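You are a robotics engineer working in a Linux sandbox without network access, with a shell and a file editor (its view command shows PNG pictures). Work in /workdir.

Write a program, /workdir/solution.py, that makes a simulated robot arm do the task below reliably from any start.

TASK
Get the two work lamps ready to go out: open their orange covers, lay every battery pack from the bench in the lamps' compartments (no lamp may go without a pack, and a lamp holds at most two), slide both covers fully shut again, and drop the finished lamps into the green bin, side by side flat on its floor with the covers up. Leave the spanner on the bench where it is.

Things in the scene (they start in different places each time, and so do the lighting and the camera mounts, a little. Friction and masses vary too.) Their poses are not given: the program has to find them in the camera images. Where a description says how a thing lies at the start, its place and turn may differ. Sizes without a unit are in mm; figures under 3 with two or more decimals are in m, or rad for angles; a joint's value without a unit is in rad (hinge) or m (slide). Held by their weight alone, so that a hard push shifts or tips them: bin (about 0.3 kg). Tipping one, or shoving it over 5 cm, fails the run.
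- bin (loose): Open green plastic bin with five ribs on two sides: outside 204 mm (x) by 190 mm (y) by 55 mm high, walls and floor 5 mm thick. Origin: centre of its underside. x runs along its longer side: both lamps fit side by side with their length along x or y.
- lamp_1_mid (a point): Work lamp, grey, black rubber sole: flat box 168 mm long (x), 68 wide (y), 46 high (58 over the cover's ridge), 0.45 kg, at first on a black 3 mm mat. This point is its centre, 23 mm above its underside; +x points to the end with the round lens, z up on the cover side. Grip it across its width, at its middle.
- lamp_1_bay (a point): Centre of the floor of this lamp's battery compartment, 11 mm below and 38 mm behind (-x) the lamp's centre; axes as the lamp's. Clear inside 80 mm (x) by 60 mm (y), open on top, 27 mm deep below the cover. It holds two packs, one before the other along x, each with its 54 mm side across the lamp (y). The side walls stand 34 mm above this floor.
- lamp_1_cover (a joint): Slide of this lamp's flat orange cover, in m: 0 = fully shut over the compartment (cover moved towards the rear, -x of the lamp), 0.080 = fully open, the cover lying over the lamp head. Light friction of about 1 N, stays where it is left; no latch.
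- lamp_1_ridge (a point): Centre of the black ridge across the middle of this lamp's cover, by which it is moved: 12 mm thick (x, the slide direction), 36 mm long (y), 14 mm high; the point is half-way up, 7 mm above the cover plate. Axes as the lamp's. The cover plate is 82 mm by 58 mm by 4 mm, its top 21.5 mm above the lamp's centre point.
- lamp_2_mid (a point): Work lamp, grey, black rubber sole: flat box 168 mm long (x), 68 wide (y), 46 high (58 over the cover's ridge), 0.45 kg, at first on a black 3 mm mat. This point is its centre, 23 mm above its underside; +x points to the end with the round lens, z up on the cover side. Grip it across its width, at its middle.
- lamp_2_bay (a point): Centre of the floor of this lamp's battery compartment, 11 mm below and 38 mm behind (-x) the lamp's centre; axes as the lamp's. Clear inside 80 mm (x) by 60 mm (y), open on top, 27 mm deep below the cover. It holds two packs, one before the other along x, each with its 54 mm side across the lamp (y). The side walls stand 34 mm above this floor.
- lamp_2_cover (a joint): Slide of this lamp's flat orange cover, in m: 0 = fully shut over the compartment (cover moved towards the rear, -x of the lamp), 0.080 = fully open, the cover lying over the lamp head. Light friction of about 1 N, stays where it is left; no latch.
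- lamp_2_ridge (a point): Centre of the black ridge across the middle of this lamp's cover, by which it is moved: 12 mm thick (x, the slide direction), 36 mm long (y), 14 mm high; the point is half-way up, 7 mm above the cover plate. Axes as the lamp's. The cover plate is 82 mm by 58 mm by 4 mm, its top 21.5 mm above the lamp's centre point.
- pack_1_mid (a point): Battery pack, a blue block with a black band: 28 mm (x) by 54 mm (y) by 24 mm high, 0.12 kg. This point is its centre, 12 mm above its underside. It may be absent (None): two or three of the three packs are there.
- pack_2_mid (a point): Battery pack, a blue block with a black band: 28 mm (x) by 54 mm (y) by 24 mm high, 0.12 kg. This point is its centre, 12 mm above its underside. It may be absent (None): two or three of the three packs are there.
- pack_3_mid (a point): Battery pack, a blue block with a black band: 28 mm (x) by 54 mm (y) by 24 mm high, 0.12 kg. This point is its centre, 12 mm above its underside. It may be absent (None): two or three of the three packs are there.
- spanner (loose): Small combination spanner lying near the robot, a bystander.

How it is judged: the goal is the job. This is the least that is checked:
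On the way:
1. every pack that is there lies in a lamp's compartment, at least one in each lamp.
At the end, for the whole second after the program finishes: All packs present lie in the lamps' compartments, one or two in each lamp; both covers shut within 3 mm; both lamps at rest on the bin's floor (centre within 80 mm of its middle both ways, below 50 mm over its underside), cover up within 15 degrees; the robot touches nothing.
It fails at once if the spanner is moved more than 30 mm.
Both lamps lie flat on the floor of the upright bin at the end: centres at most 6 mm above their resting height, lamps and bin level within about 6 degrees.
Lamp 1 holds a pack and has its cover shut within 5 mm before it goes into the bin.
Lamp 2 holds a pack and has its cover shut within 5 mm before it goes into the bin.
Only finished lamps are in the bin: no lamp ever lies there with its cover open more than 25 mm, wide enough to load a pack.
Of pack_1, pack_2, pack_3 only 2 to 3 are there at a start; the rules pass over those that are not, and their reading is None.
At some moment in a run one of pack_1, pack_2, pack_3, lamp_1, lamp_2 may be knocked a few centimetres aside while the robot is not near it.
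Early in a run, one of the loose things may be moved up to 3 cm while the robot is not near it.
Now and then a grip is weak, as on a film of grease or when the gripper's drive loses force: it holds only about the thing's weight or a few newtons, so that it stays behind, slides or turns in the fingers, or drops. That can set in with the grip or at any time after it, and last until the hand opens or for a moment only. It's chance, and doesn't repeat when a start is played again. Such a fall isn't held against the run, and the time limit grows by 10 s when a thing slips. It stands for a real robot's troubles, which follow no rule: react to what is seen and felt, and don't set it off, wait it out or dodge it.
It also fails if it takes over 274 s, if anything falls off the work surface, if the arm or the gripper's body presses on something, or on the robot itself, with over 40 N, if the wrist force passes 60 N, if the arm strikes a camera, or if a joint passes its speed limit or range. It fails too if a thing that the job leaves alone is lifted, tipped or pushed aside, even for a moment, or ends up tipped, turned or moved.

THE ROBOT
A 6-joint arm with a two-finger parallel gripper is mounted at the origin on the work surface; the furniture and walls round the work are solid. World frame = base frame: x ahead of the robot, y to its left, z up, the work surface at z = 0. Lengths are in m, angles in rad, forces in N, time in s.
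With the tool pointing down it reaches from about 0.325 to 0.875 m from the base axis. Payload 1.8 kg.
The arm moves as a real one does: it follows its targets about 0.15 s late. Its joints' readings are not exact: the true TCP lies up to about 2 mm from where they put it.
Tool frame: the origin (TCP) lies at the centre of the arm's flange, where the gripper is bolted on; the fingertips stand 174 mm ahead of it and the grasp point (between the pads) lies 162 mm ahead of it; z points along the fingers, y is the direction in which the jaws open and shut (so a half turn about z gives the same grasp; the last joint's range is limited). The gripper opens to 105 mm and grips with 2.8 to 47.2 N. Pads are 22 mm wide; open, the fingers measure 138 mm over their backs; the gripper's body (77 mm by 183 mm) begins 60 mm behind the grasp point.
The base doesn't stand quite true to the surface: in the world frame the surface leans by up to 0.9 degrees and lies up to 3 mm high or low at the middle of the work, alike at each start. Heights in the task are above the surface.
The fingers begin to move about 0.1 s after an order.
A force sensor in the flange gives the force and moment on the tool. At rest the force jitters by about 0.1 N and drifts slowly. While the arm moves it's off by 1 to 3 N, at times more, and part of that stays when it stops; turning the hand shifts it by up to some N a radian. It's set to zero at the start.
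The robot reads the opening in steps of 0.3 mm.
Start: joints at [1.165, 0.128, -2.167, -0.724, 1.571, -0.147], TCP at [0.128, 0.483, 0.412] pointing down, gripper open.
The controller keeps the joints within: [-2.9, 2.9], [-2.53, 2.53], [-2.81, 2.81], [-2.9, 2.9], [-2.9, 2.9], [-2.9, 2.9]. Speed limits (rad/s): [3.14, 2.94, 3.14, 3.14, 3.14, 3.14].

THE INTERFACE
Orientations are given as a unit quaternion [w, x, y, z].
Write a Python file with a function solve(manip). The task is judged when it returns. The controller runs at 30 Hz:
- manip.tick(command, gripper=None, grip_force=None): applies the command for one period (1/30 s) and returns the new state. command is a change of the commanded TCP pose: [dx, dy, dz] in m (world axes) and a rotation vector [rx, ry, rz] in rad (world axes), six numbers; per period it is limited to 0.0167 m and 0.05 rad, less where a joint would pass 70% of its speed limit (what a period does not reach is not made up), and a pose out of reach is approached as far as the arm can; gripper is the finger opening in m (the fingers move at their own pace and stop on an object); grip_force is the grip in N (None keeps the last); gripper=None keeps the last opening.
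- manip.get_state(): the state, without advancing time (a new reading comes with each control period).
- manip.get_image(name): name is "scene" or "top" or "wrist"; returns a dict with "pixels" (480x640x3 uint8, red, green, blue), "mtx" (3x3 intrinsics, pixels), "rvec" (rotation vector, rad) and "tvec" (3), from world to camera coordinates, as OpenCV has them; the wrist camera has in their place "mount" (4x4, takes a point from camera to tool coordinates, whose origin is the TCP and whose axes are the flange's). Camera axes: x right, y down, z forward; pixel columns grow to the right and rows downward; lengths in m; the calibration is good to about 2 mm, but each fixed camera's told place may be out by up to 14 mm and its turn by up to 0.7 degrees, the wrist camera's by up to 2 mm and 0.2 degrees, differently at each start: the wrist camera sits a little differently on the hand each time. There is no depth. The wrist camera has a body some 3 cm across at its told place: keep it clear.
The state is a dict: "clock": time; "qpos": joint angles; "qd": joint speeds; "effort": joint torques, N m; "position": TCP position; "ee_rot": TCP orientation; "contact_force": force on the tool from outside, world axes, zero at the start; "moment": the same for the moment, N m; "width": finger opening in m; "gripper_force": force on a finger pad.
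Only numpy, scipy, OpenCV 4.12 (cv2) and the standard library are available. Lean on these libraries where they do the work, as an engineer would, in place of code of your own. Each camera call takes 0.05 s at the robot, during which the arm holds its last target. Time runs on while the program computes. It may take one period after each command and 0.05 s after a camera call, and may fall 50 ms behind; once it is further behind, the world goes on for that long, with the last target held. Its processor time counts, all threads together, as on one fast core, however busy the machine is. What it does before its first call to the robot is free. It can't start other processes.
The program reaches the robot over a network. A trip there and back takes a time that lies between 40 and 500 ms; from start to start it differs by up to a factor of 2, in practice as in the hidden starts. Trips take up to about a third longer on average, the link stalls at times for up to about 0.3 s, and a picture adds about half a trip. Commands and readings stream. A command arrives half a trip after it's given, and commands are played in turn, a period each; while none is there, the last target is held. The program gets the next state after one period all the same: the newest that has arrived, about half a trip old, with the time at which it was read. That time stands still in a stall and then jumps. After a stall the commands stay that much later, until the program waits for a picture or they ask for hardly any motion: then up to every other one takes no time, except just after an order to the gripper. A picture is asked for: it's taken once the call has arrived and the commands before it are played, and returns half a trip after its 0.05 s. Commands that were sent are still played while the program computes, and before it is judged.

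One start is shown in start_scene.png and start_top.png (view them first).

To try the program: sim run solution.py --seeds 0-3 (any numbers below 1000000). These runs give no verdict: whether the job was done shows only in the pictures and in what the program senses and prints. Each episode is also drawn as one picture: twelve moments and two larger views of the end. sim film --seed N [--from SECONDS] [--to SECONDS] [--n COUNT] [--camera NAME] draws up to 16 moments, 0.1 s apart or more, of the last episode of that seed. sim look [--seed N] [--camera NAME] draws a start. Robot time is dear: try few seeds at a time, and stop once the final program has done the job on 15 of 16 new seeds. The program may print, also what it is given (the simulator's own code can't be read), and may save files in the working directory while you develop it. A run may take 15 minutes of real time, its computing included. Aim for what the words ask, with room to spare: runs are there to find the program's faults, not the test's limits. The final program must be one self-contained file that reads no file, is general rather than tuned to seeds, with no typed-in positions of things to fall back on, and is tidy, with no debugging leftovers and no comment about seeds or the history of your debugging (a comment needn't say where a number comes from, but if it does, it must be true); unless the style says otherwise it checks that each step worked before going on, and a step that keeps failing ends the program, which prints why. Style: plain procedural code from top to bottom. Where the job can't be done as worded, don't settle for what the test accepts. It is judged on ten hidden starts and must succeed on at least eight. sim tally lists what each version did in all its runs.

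```bash
cd /workdir; ls -la; sim --help; nproc; python3 -c "import sys;print(sys.version)"
```

View /workdir/start_scene.png

View /workdir/start_top.png

```text
total 928
drwxr-xr-x  3 agent agent   4096 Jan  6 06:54 .
drwxr-xr-x 23 root  root    4096 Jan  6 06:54 ..
drwxr-xr-x  2 agent agent   4096 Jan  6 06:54 pics
-rw-r--r--  1 agent agent 526163 Jan  1  1970 start_scene.png
-rw-r--r--  1 agent agent 408442 Jan  1  1970 start_top.png
usage: sim [-h] {run,look,film,tally} ...

positional arguments:
  {run,look,film,tally}

options:
  -h, --help            show this help message and exit
4
3.13.15 (main, Aug  5 2026, 12:25:43) [GCC 15.3.0]
```

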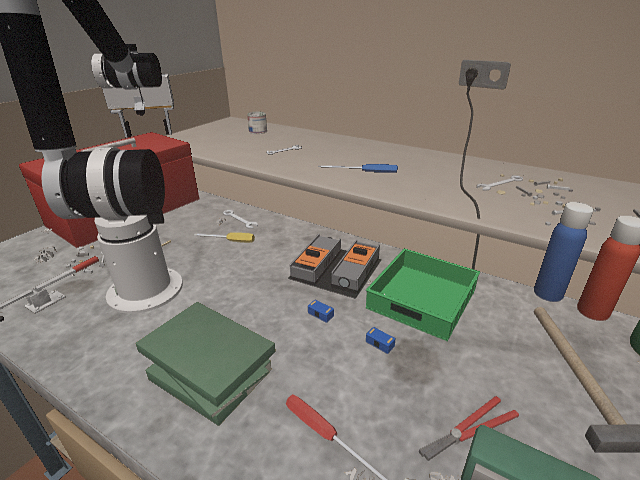

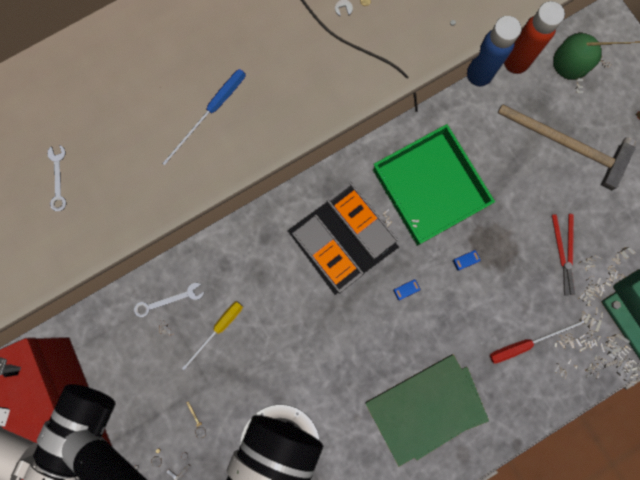

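```bash
cd /workdir; for c in run look film tally; do sim $c --help; done; ls pics; for s in 1 2 3 4 5 6; do sim look --seed $s --camera top; done; sim look --seed 1 --camera wrist; ls pics
```

```text
usage: sim run [-h] [--seeds SEEDS] [--film] program

positional arguments:
  program

options:
  -h, --help     show this help message and exit
  --seeds SEEDS
  --film
usage: sim look [-h] [--seed SEED] [--camera CAMERA]

options:
  -h, --help       show this help message and exit
  --seed SEED
  --camera CAMERA
usage: sim film [-h] [--seed SEED] [--from START] [--to STOP] [--n N]
                [--camera CAMERA]

options:
  -h, --help       show this help message and exit
  --seed SEED
  --from START
  --to STOP
  --n N
  --camera CAMERA
usage: sim tally [-h] [program]

positional arguments:
  program

options:
  -h, --help  show this help message and exit
picture: /workdir/pics/look_1.png
picture: /workdir/pics/look_2.png
picture: /workdir/pics/look_3.png
picture: /workdir/pics/look_4.png
picture: /workdir/pics/look_5.png
picture: /workdir/pics/look_6.png
picture: /workdir/pics/look_7.png
look_1.png
look_2.png
look_3.png
look_4.png
look_5.png
look_6.png
look_7.png
```

```bash
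cd /workdir; python3 -c "
import cv2,numpy as np
I=[cv2.imread(f'pics/look_{i}.png') for i in range(1,7)]
print(I[0].shape)
cv2.imwrite('m.png',np.vstack([np.hstack(I[:3]),np.hstack(I[3:])]))"
```

View /workdir/m.png

View /workdir/pics/look_7.png

```text
(480, 640, 3)
```

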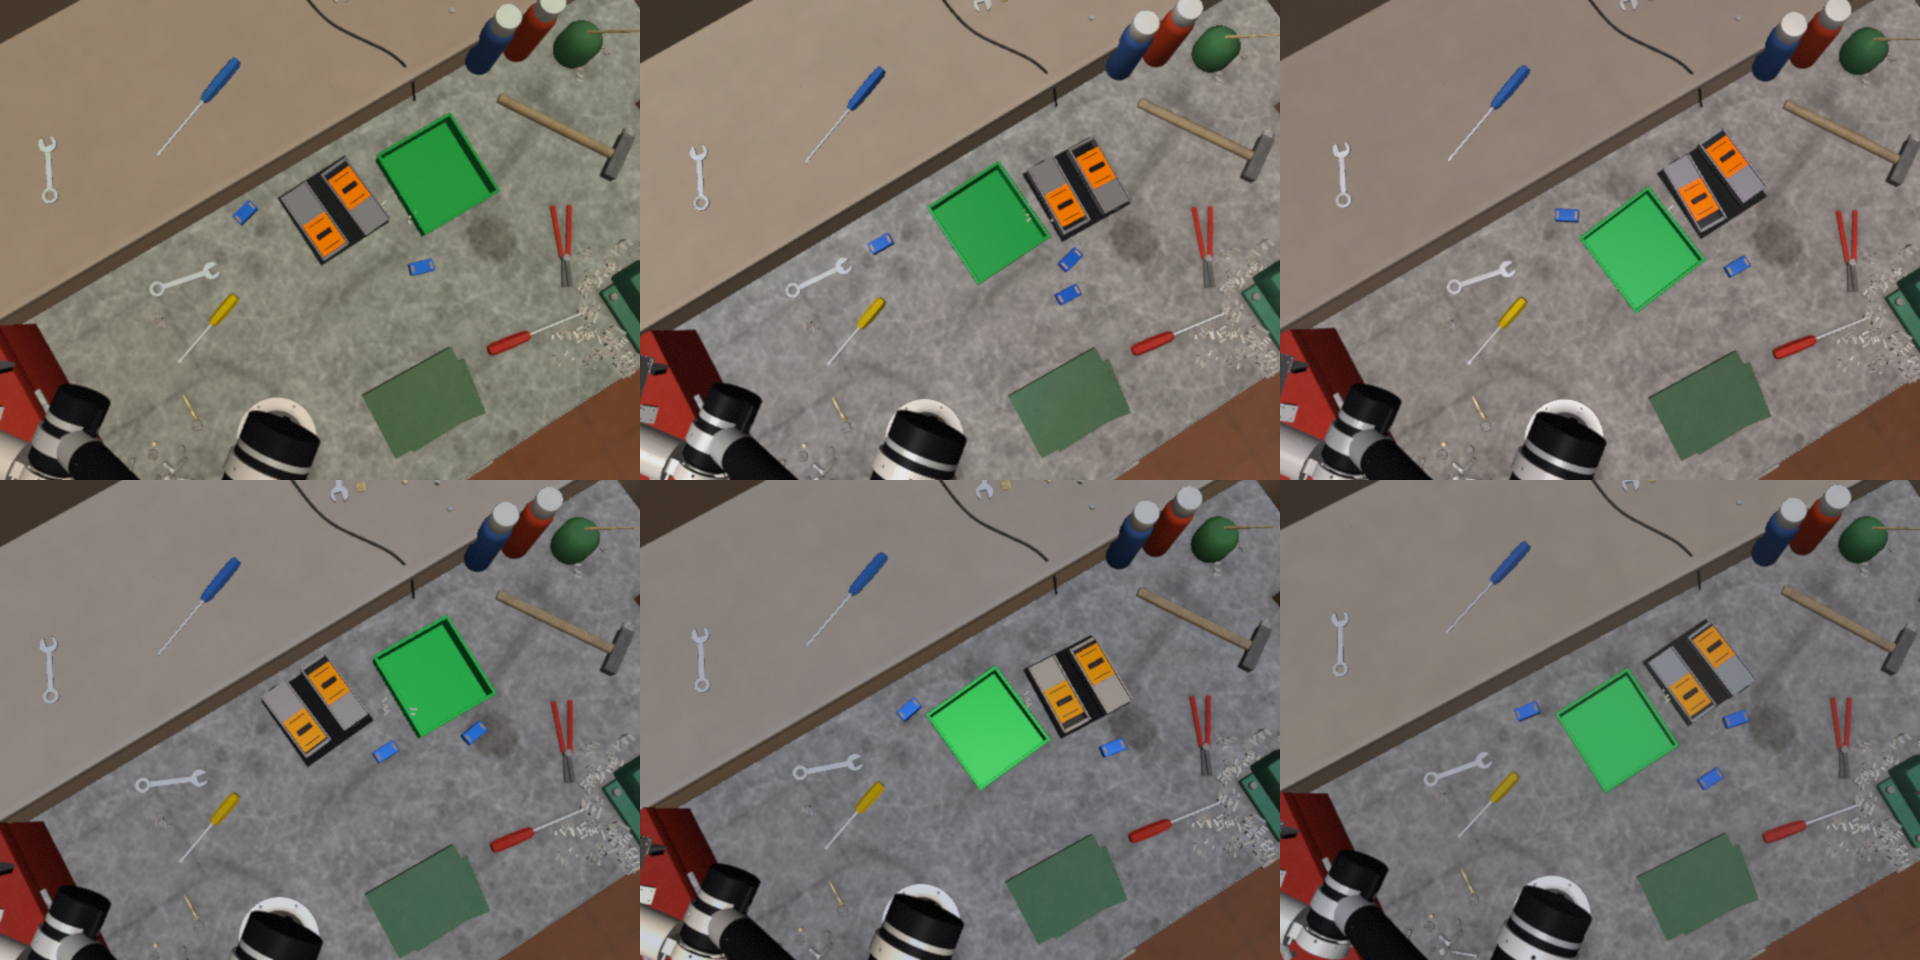

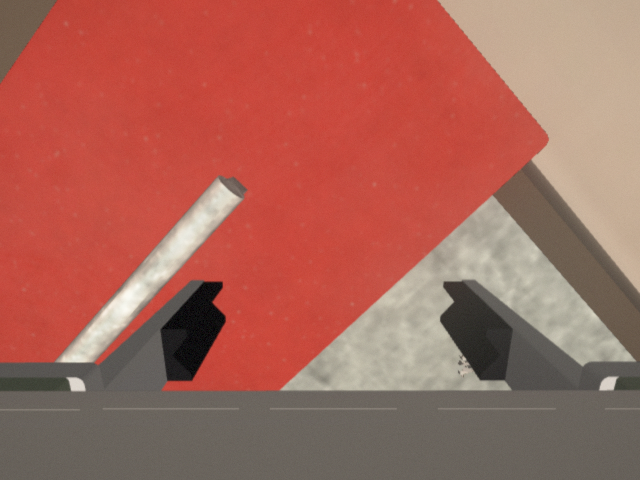

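```bash
cd /workdir; mkdir -p d; cat > probe0.py <<'E'
import numpy as np, cv2, pickle
def solve(m):
    s=m.get_state(); print(s)
    out={}
    for n in ("top","scene","wrist"):
        im=m.get_image(n); out[n]=im
        print(n,{k:v for k,v in im.items() if k!='pixels'}, m.get_state()['clock'])
    for i in range(12):
        s=m.tick([0,0,0.002,0,0,0]); print(s['clock'],s['position'])
    for i in range(20):
        s=m.tick([0,0,0.0,0,0,0]); print(s['clock'],s['position'])
    pickle.dump(out,open('d/p0.pkl','wb'))
E
sim run probe0.py --seeds 2; ls d
```

```text
seed 2: ran (2.96 s)
  peaks (forces smoothed over 0.04 s; joint_speed as a share of its limit): {'wrist_N': 0.68, 'joint_speed': 0.07}
  printed:
    {'clock': 0.0, 'qpos': array([ 1.16530855,  0.1288048 , -2.16789186, -0.72374053,  1.57080187,
           -0.14669674]), 'qd': array([-0.00065277, -0.00086954,  0.00166354,  0.0009072 ,  0.0011489 ,
           -0.00137162]), 'effort': array([-1.12596647e-01, -2.54362010e+01,  1.26985029e+01, -3.30775721e+00,
           -9.13648291e-03, -1.22434433e-02]), 'position': array([0.12786325, 0.48317109, 0.41158337]), 'ee_rot': array([ 5.24108496e-04,  7.92436298e-01,  6.09953726e-01, -9.44193179e-04]), 'contact_force': array([0., 0., 0.]), 'moment': array([-7.98820829e-05,  7.55978092e-04,  5.70078129e-04]), 'gripper_force': 0.0, 'width': 0.105375}
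    top {'mtx': array([[607.58092013,   0.        , 321.40273771],
           [  0.        , 607.58092013, 230.57563817],
           [  0.        ,   0.        ,   1.        ]]), 'rvec': array([ 2.11207612, -2.1788021 ,  0.14358107]), 'tvec': array([-0.07655633,  0.46779116,  1.34234   ])} 0.1333
    scene {'mtx': array([[395.1600242 ,   0.        , 327.52515608],
           [  0.        , 395.1600242 , 243.32778732],
           [  0.        ,   0.        ,   1.        ]]), 'rvec': array([ 2.0403879 , -0.50998403,  0.28970068]), 'tvec': array([-0.44479368,  0.11038354,  0.95194761])} 0.3083
    wrist {'mtx': array([[343.76163549,   0.        , 323.40566905],
           [  0.        , 343.76163549, 240.83819985],
           [  0.        ,   0.        ,   1.        ]]), 'mount': array([[ 1.18546424e-04, -9.66364072e-01, -2.57177888e-01,
             7.05165506e-02],
           [ 9.99999052e-01, -2.38300360e-04,  1.35638107e-03,
            -5.82784729e-03],
           [-1.37204352e-03, -2.57177805e-01,  9.66363128e-01,
             2.05778999e-02],
           [ 0.00000000e+00,  0.00000000e+00,  0.00000000e+00,
             1.00000000e+00]])} 0.4917
    0.525 [0.12786405 0.48317083 0.41158352]
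    0.5583 [0.12786336 0.48317129 0.41158472]
    0.5917 [0.12786395 0.48317131 0.41158531]
    0.625 [0.12786515 0.4831687  0.41158184]
    0.6583 [0.12786342 0.48316673 0.41158699]
    0.6833 [0.12784594 0.48311977 0.41171382]
    0.7167 [0.12777024 0.48294532 0.41207268]
    0.7583 [0.12760141 0.48254794 0.41245962]
    0.7917 [0.12755238 0.48243445 0.41367885]
    0.825 [0.12757479 0.48248765 0.41571057]
    0.8583 [0.1276262  0.48261743 0.41823306]
    0.8917 [0.12768241 0.48274574 0.42092542]
    0.925 [0.12772443 0.48284162 0.42357905]
    0.9583 [0.12774758 0.48290013 0.42610556]
    0.9833 [0.12775956 0.4829298  0.42788961]
    1.025 [0.12777815 0.48296743 0.43069183]
    1.0583 [0.12779022 0.4829938  0.43278818]
    1.0917 [0.12779599 0.48300826 0.43461921]
    1.125 [0.12779427 0.48301183 0.43598436]
    1.1583 [0.12779394 0.48301305 0.43679409]
    1.1833 [0.12779818 0.4830195  0.43705942]
    1.225 [0.12781474 0.48305068 0.43705375]
    1.2583 [0.12780884 0.48304584 0.43693697]
    1.2917 [0.12780889 0.48304436 0.43686803]
    1.325 [0.12781485 0.48304971 0.43685549]
    1.35 [0.12781955 0.4830606  0.43686465]
    1.3833 [0.12782531 0.48307888 0.43688956]
    1.425 [0.12783531 0.48310117 0.43693007]
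    1.4583 [0.12784121 0.48311468 0.43695183]
    1.4917 [0.12784694 0.48312547 0.43697601]
    1.525 [0.12784919 0.48313535 0.43698969]
    1.5583 [0.12785299 0.48314195 0.43700593]
seed 2 drawn, picture: /workdir/pics/film_1_2.png
1 run
p0.pkl
```

```bash
cd /workdir; cat > ortho.py <<'E'
import numpy as np,cv2,pickle
d=pickle.load(open('d/p0.pkl','rb'))
for n in('top','scene'):
    im=d[n];R=cv2.Rodrigues(im['rvec'])[0];print(n,-R.T@im['tvec'])
outs=[]
for n in('top','scene'):
    im=d[n]
    X,Y=np.meshgrid(np.arange(-0.1,1.0,0.00125),np.arange(0.65,-0.55,-0.00125))
    P=np.stack([X,Y,0*X],-1).reshape(-1,3)
    uv=cv2.projectPoints(P,im['rvec'],im['tvec'],im['mtx'],None)[0].reshape(*X.shape,2).astype('f4')
    o=cv2.remap(im['pixels'][...,::-1].copy(),uv[...,0],uv[...,1],cv2.INTER_LINEAR)
    for x in np.arange(0,1,.1):
        u=int((x+.1)/.00125);cv2.line(o,(u,0),(u,2000),(0,255,255),1);cv2.putText(o,'%.1f'%x,(u,12),0,.4,(255,255,255))
    for y in np.arange(-.5,.65,.1):
        v=int((.65-y)/.00125);cv2.line(o,(0,v),(2000,v),(0,255,255),1);cv2.putText(o,'%.1f'%y,(0,v),0,.4,(255,255,255))
    outs.append(o)
cv2.imwrite('m.png',np.hstack(outs))
E
python3 ortho.py
```

View /workdir/m.png

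View /workdir/pics/film_1_2.png

```text
top [ 0.27298397 -0.09707132  1.39378013]
scene [ 0.03404534 -0.89137338  0.56614893]
```

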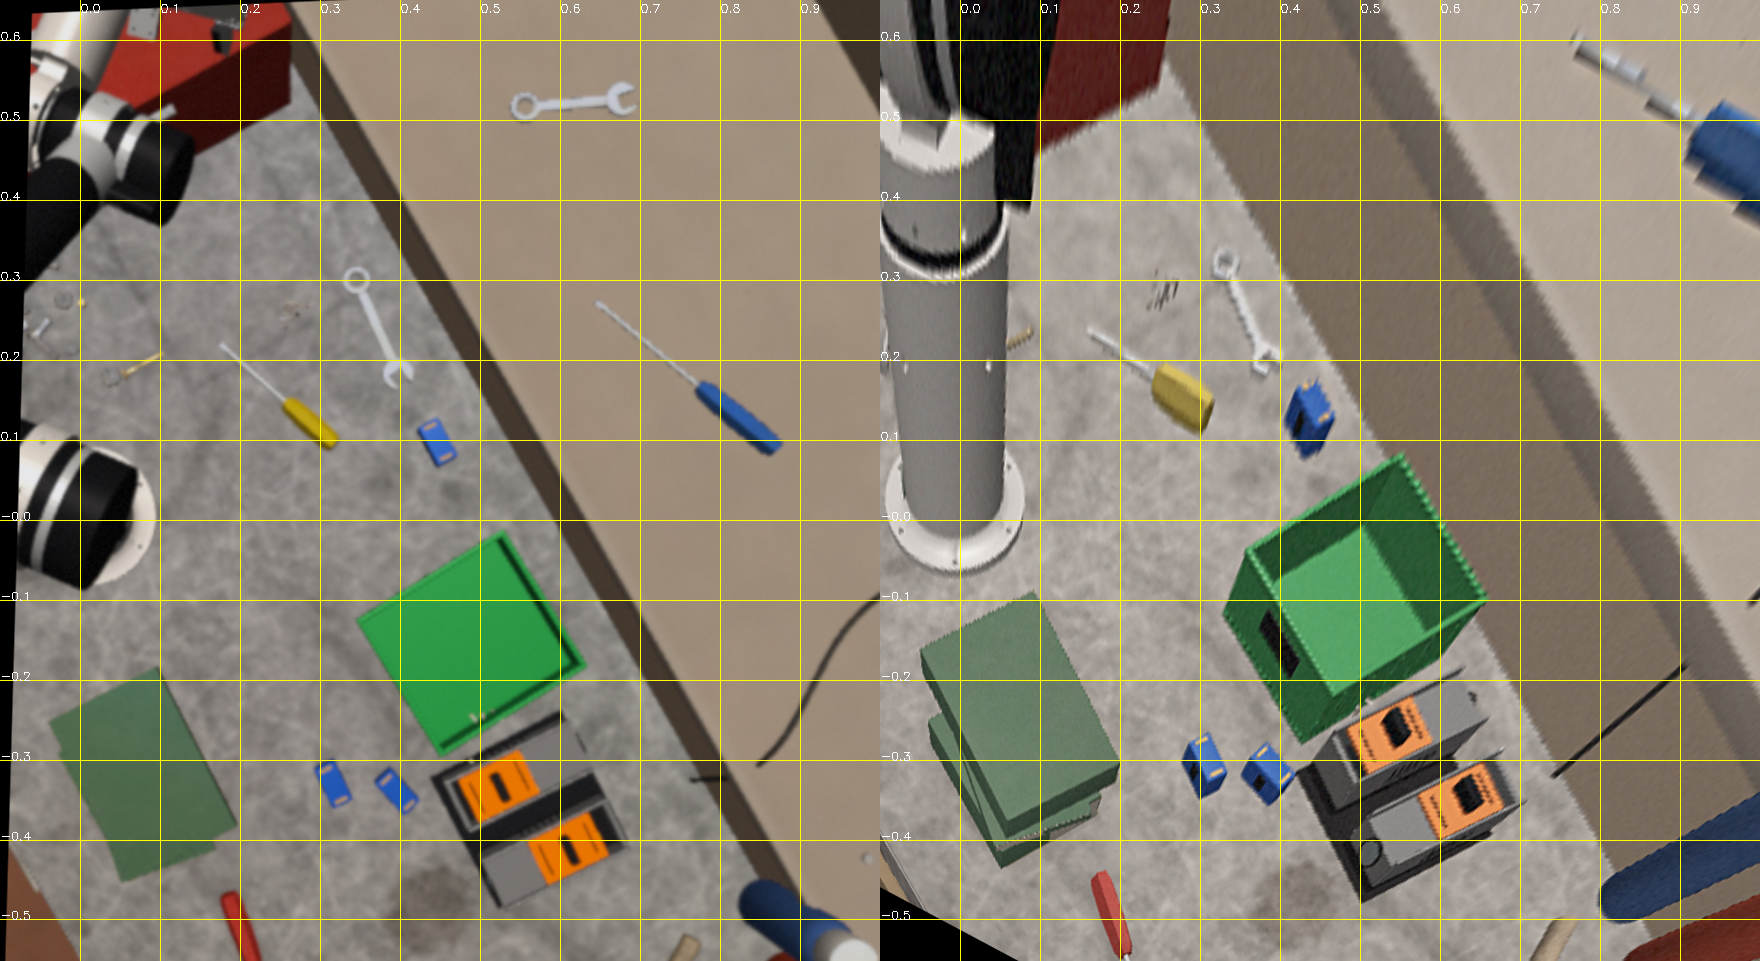

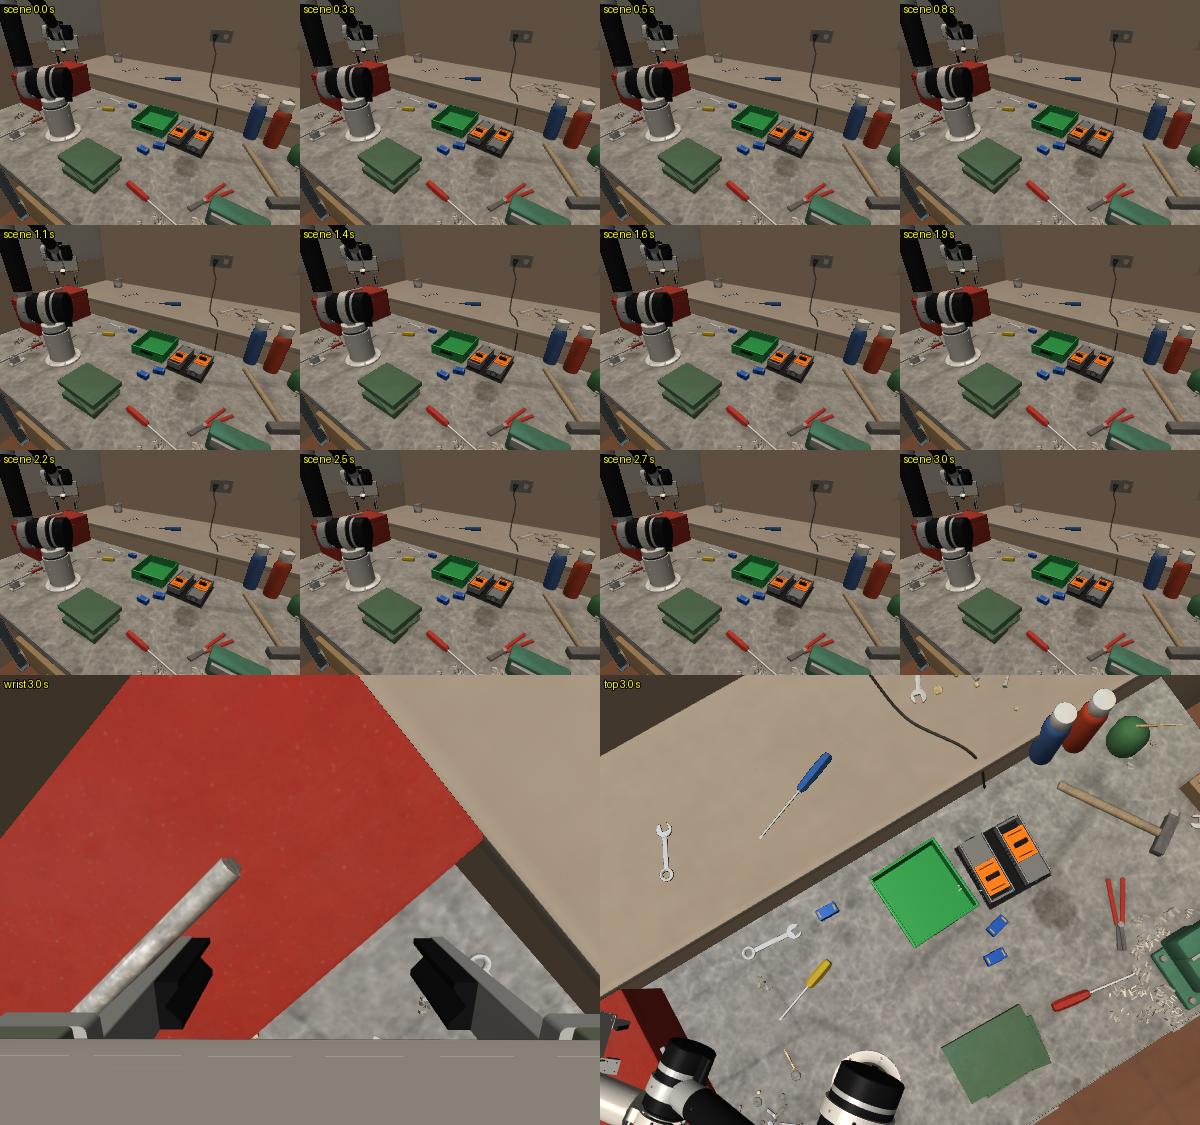

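```bash
cd /workdir; cat > probe1.py <<'E'
import numpy as np, cv2, pickle
from scipy.spatial.transform import Rotation as Rot
def Rq(q): return Rot.from_quat([q[1],q[2],q[3],q[0]])
def down(yaw): return Rot.from_euler('z',yaw)*Rot.from_euler('x',np.pi)
def solve(m):
    s=m.get_state(); cp=s['position'].copy(); cr=Rq(s['ee_rot'])
    out=[];log=[]
    def go(p,yaw,g=None,T=None):
        nonlocal cp,cr
        p=np.array(p);d=p-cp;rv=(down(yaw)*cr.inv()).as_rotvec()
        n=int(30*max(0.5,np.linalg.norm(d)/0.22,np.linalg.norm(rv)/0.7))
        t=np.linspace(0,1,n+1);f=np.diff(10*t**3-15*t**4+6*t**5)
        for k in f:
            s=m.tick(np.r_[d*k,rv*k],gripper=g);log.append(s)
        cp=p;cr=down(yaw)
        E=[]
        for i in range(24):
            s=m.tick(np.zeros(6));log.append(s)
            if i%4==3:E.append(np.round((s['position']-p)*1e3,1))
        print(round(s['clock'],2),*E,np.round(np.degrees((Rq(s['ee_rot'])*cr.inv()).as_rotvec()),2),s['qpos'].round(2),s['contact_force'].round(1),s['width'])
    def shot(*names):
        for n in names or('wrist',):
            im=m.get_image(n);im['state']=m.get_state();im['name']=n;out.append(im)
    r=np.radians
    shot('top','scene')
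    go([0.40,0.10,0.45],r(30));shot()
    go([0.42,0.09,0.30],r(-60));shot()
    go([0.47,-0.15,0.42],r(-60));shot()
    go([0.47,-0.15,0.33],r(30));shot()
    go([0.50,-0.33,0.42],r(-60));shot('wrist','top','scene')
    go([0.53,-0.33,0.29],r(-60));shot()
    go([0.53,-0.33,0.29],r(30));shot()
    go([0.39,-0.33,0.27],r(30));shot()
    go([0.35,-0.33,0.27],r(-60),g=0.03);shot()
    go([0.35,-0.33,0.27],r(-60),g=0.0);shot()
    go([0.20,-0.55,0.45],r(0),g=0.07);shot('wrist','scene')
    pickle.dump((out,log),open('d/p1.pkl','wb'))
E
sim run probe1.py --seeds 2; python3 -c "
import pickle,cv2,numpy as np
o,_=pickle.load(open('d/p1.pkl','rb'))
I=[i['pixels'][...,::-1] for i in o[2:]]
print(len(I))
cv2.imwrite('m.png',np.vstack([np.hstack(I[:3]),np.hstack(I[3:6]),np.hstack(I[7:10])]))
cv2.imwrite('m2.png',np.vstack([np.hstack(I[10:12]),np.hstack(I[12:14])]))"
```

View /workdir/m.png

View /workdir/m2.png

```text
seed 2: ran (30.91 s)
  peaks (forces smoothed over 0.04 s; joint_speed as a share of its limit): {'wrist_N': 1.99, 'joint_speed': 0.57}
  printed:
    3.23 [-2.2  1.   1. ] [-0.8  0.4  0.8] [-0.4  0.4  1. ] [-0.2  0.3  1. ] [-0.   0.2  0.9] [0.  0.2 0.9] [ 0.05 -0.12  0.  ] [ 0.07 -0.18 -2.31 -0.57  1.57 -0.46] [-1.6 -1.4  0. ] 0.105375
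    6.47 [1.4 0.4 1.7] [0.8 0.3 1.5] [0.4 0.2 1.3] [0.2 0.2 1.3] [0.2 0.2 1.2] [0.1 0.2 1.2] [-0.11 -0.08  0.  ] [ 0.04  0.32 -2.52 -1.27  1.57  1.09] [-4.1  0.3  0.4] 0.105375
    8.7 [-1.9  2.9 -4. ] [-0.7  0.8 -1.7] [-0.1  0.5 -0.9] [ 0.1  0.4 -0.4] [0.1 0.4 0.6] [0.1 0.4 1. ] [-0.15 -0.04  0.02] [-0.46  0.1  -2.17 -0.7   1.57  0.59] [-4.4  0.1 -0.3] 0.105375
    11.92 [ 1.7 -1.2  6.7] [ 0.8 -0.7  3.5] [ 0.4 -0.5  2. ] [ 0.1 -0.4  1.5] [ 0.1 -0.3  1.2] [-0.  -0.3  1. ] [ 0.06 -0.13 -0.05] [-0.46  0.32 -2.3  -1.05  1.57 -0.98] [-1.3 -1.4  0.6] 0.105375
    15.15 [-0.2  1.6  0.1] [-0.   0.8  0.6] [0.  0.5 0.8] [0.1 0.3 0.9] [0.1 0.2 0.9] [0.1 0.2 0.9] [-0.11 -0.05  0.  ] [-0.71  0.33 -1.86 -0.62  1.57  0.34] [-4.5  0.8  0. ] 0.105375
    17.09 [-3.5 -7.5  6.7] [-1.5 -5.8 -0.1] [-0.5 -2.9  0.1] [-0.1 -1.5 -0.3] [ 0.1 -0.3  0.5] [0.2 0.  1. ] [-0.12 -0.05 -0.01] [-0.67  0.63 -1.9  -0.96  1.57  0.37] [-4.5 -0.2 -0.2] 0.105375
    20.33 [0.1 0.2 1. ] [0.1 0.2 1. ] [0.1 0.2 1. ] [0.1 0.3 1. ] [0.1 0.3 1. ] [0.2 0.3 1. ] [-0.01 -0.16  0.01] [-0.67  0.63 -1.9  -0.96  1.57 -1.2 ] [-1.4 -1.6 -0.1] 0.105375
    21.96 [12.9  3.6  2.3] [4.3 2.9 1.3] [2.  1.8 1.6] [1.1 1.1 1.7] [0.5 0.5 1.7] [0.3 0.3 1.7] [ 0.   -0.19  0.02] [-0.85  0.53 -2.29 -1.24  1.57 -1.37] [-1.  -1.4  0.1] 0.105375
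    25.19 [ 0.2  0.2 -1.4] [0.1 0.2 0.1] [0.1 0.2 0.6] [0.1 0.2 0.7] [0.1 0.2 0.8] [0.1 0.2 0.9] [-0.11 -0.05  0.  ] [-0.91  0.5  -2.38 -1.31  1.57  0.14] [-4.3  0.2 -0.2] 0.030067
    26.72 [0.1 0.2 0.9] [0.1 0.2 0.9] [0.1 0.2 0.9] [0.1 0.2 0.9] [0.1 0.2 0.9] [0.1 0.2 0.9] [-0.12 -0.05  0.  ] [-0.91  0.5  -2.38 -1.31  1.57  0.14] [-4.3 -0.1 -0.1] 0.000562
    29.18 [-0.2  5.4  1.9] [-0.6  2.7  2.7] [-0.2  1.3  1.2] [-0.1  0.6  0.8] [0.  0.4 0.9] [0.  0.3 0.9] [-0.03 -0.11 -0.01] [-1.35  0.26 -1.85 -0.54  1.57 -1.35] [-2.5 -1.2  0.3] 0.069969
seed 2 drawn, picture: /workdir/pics/film_2_2.png
1 run
14
```

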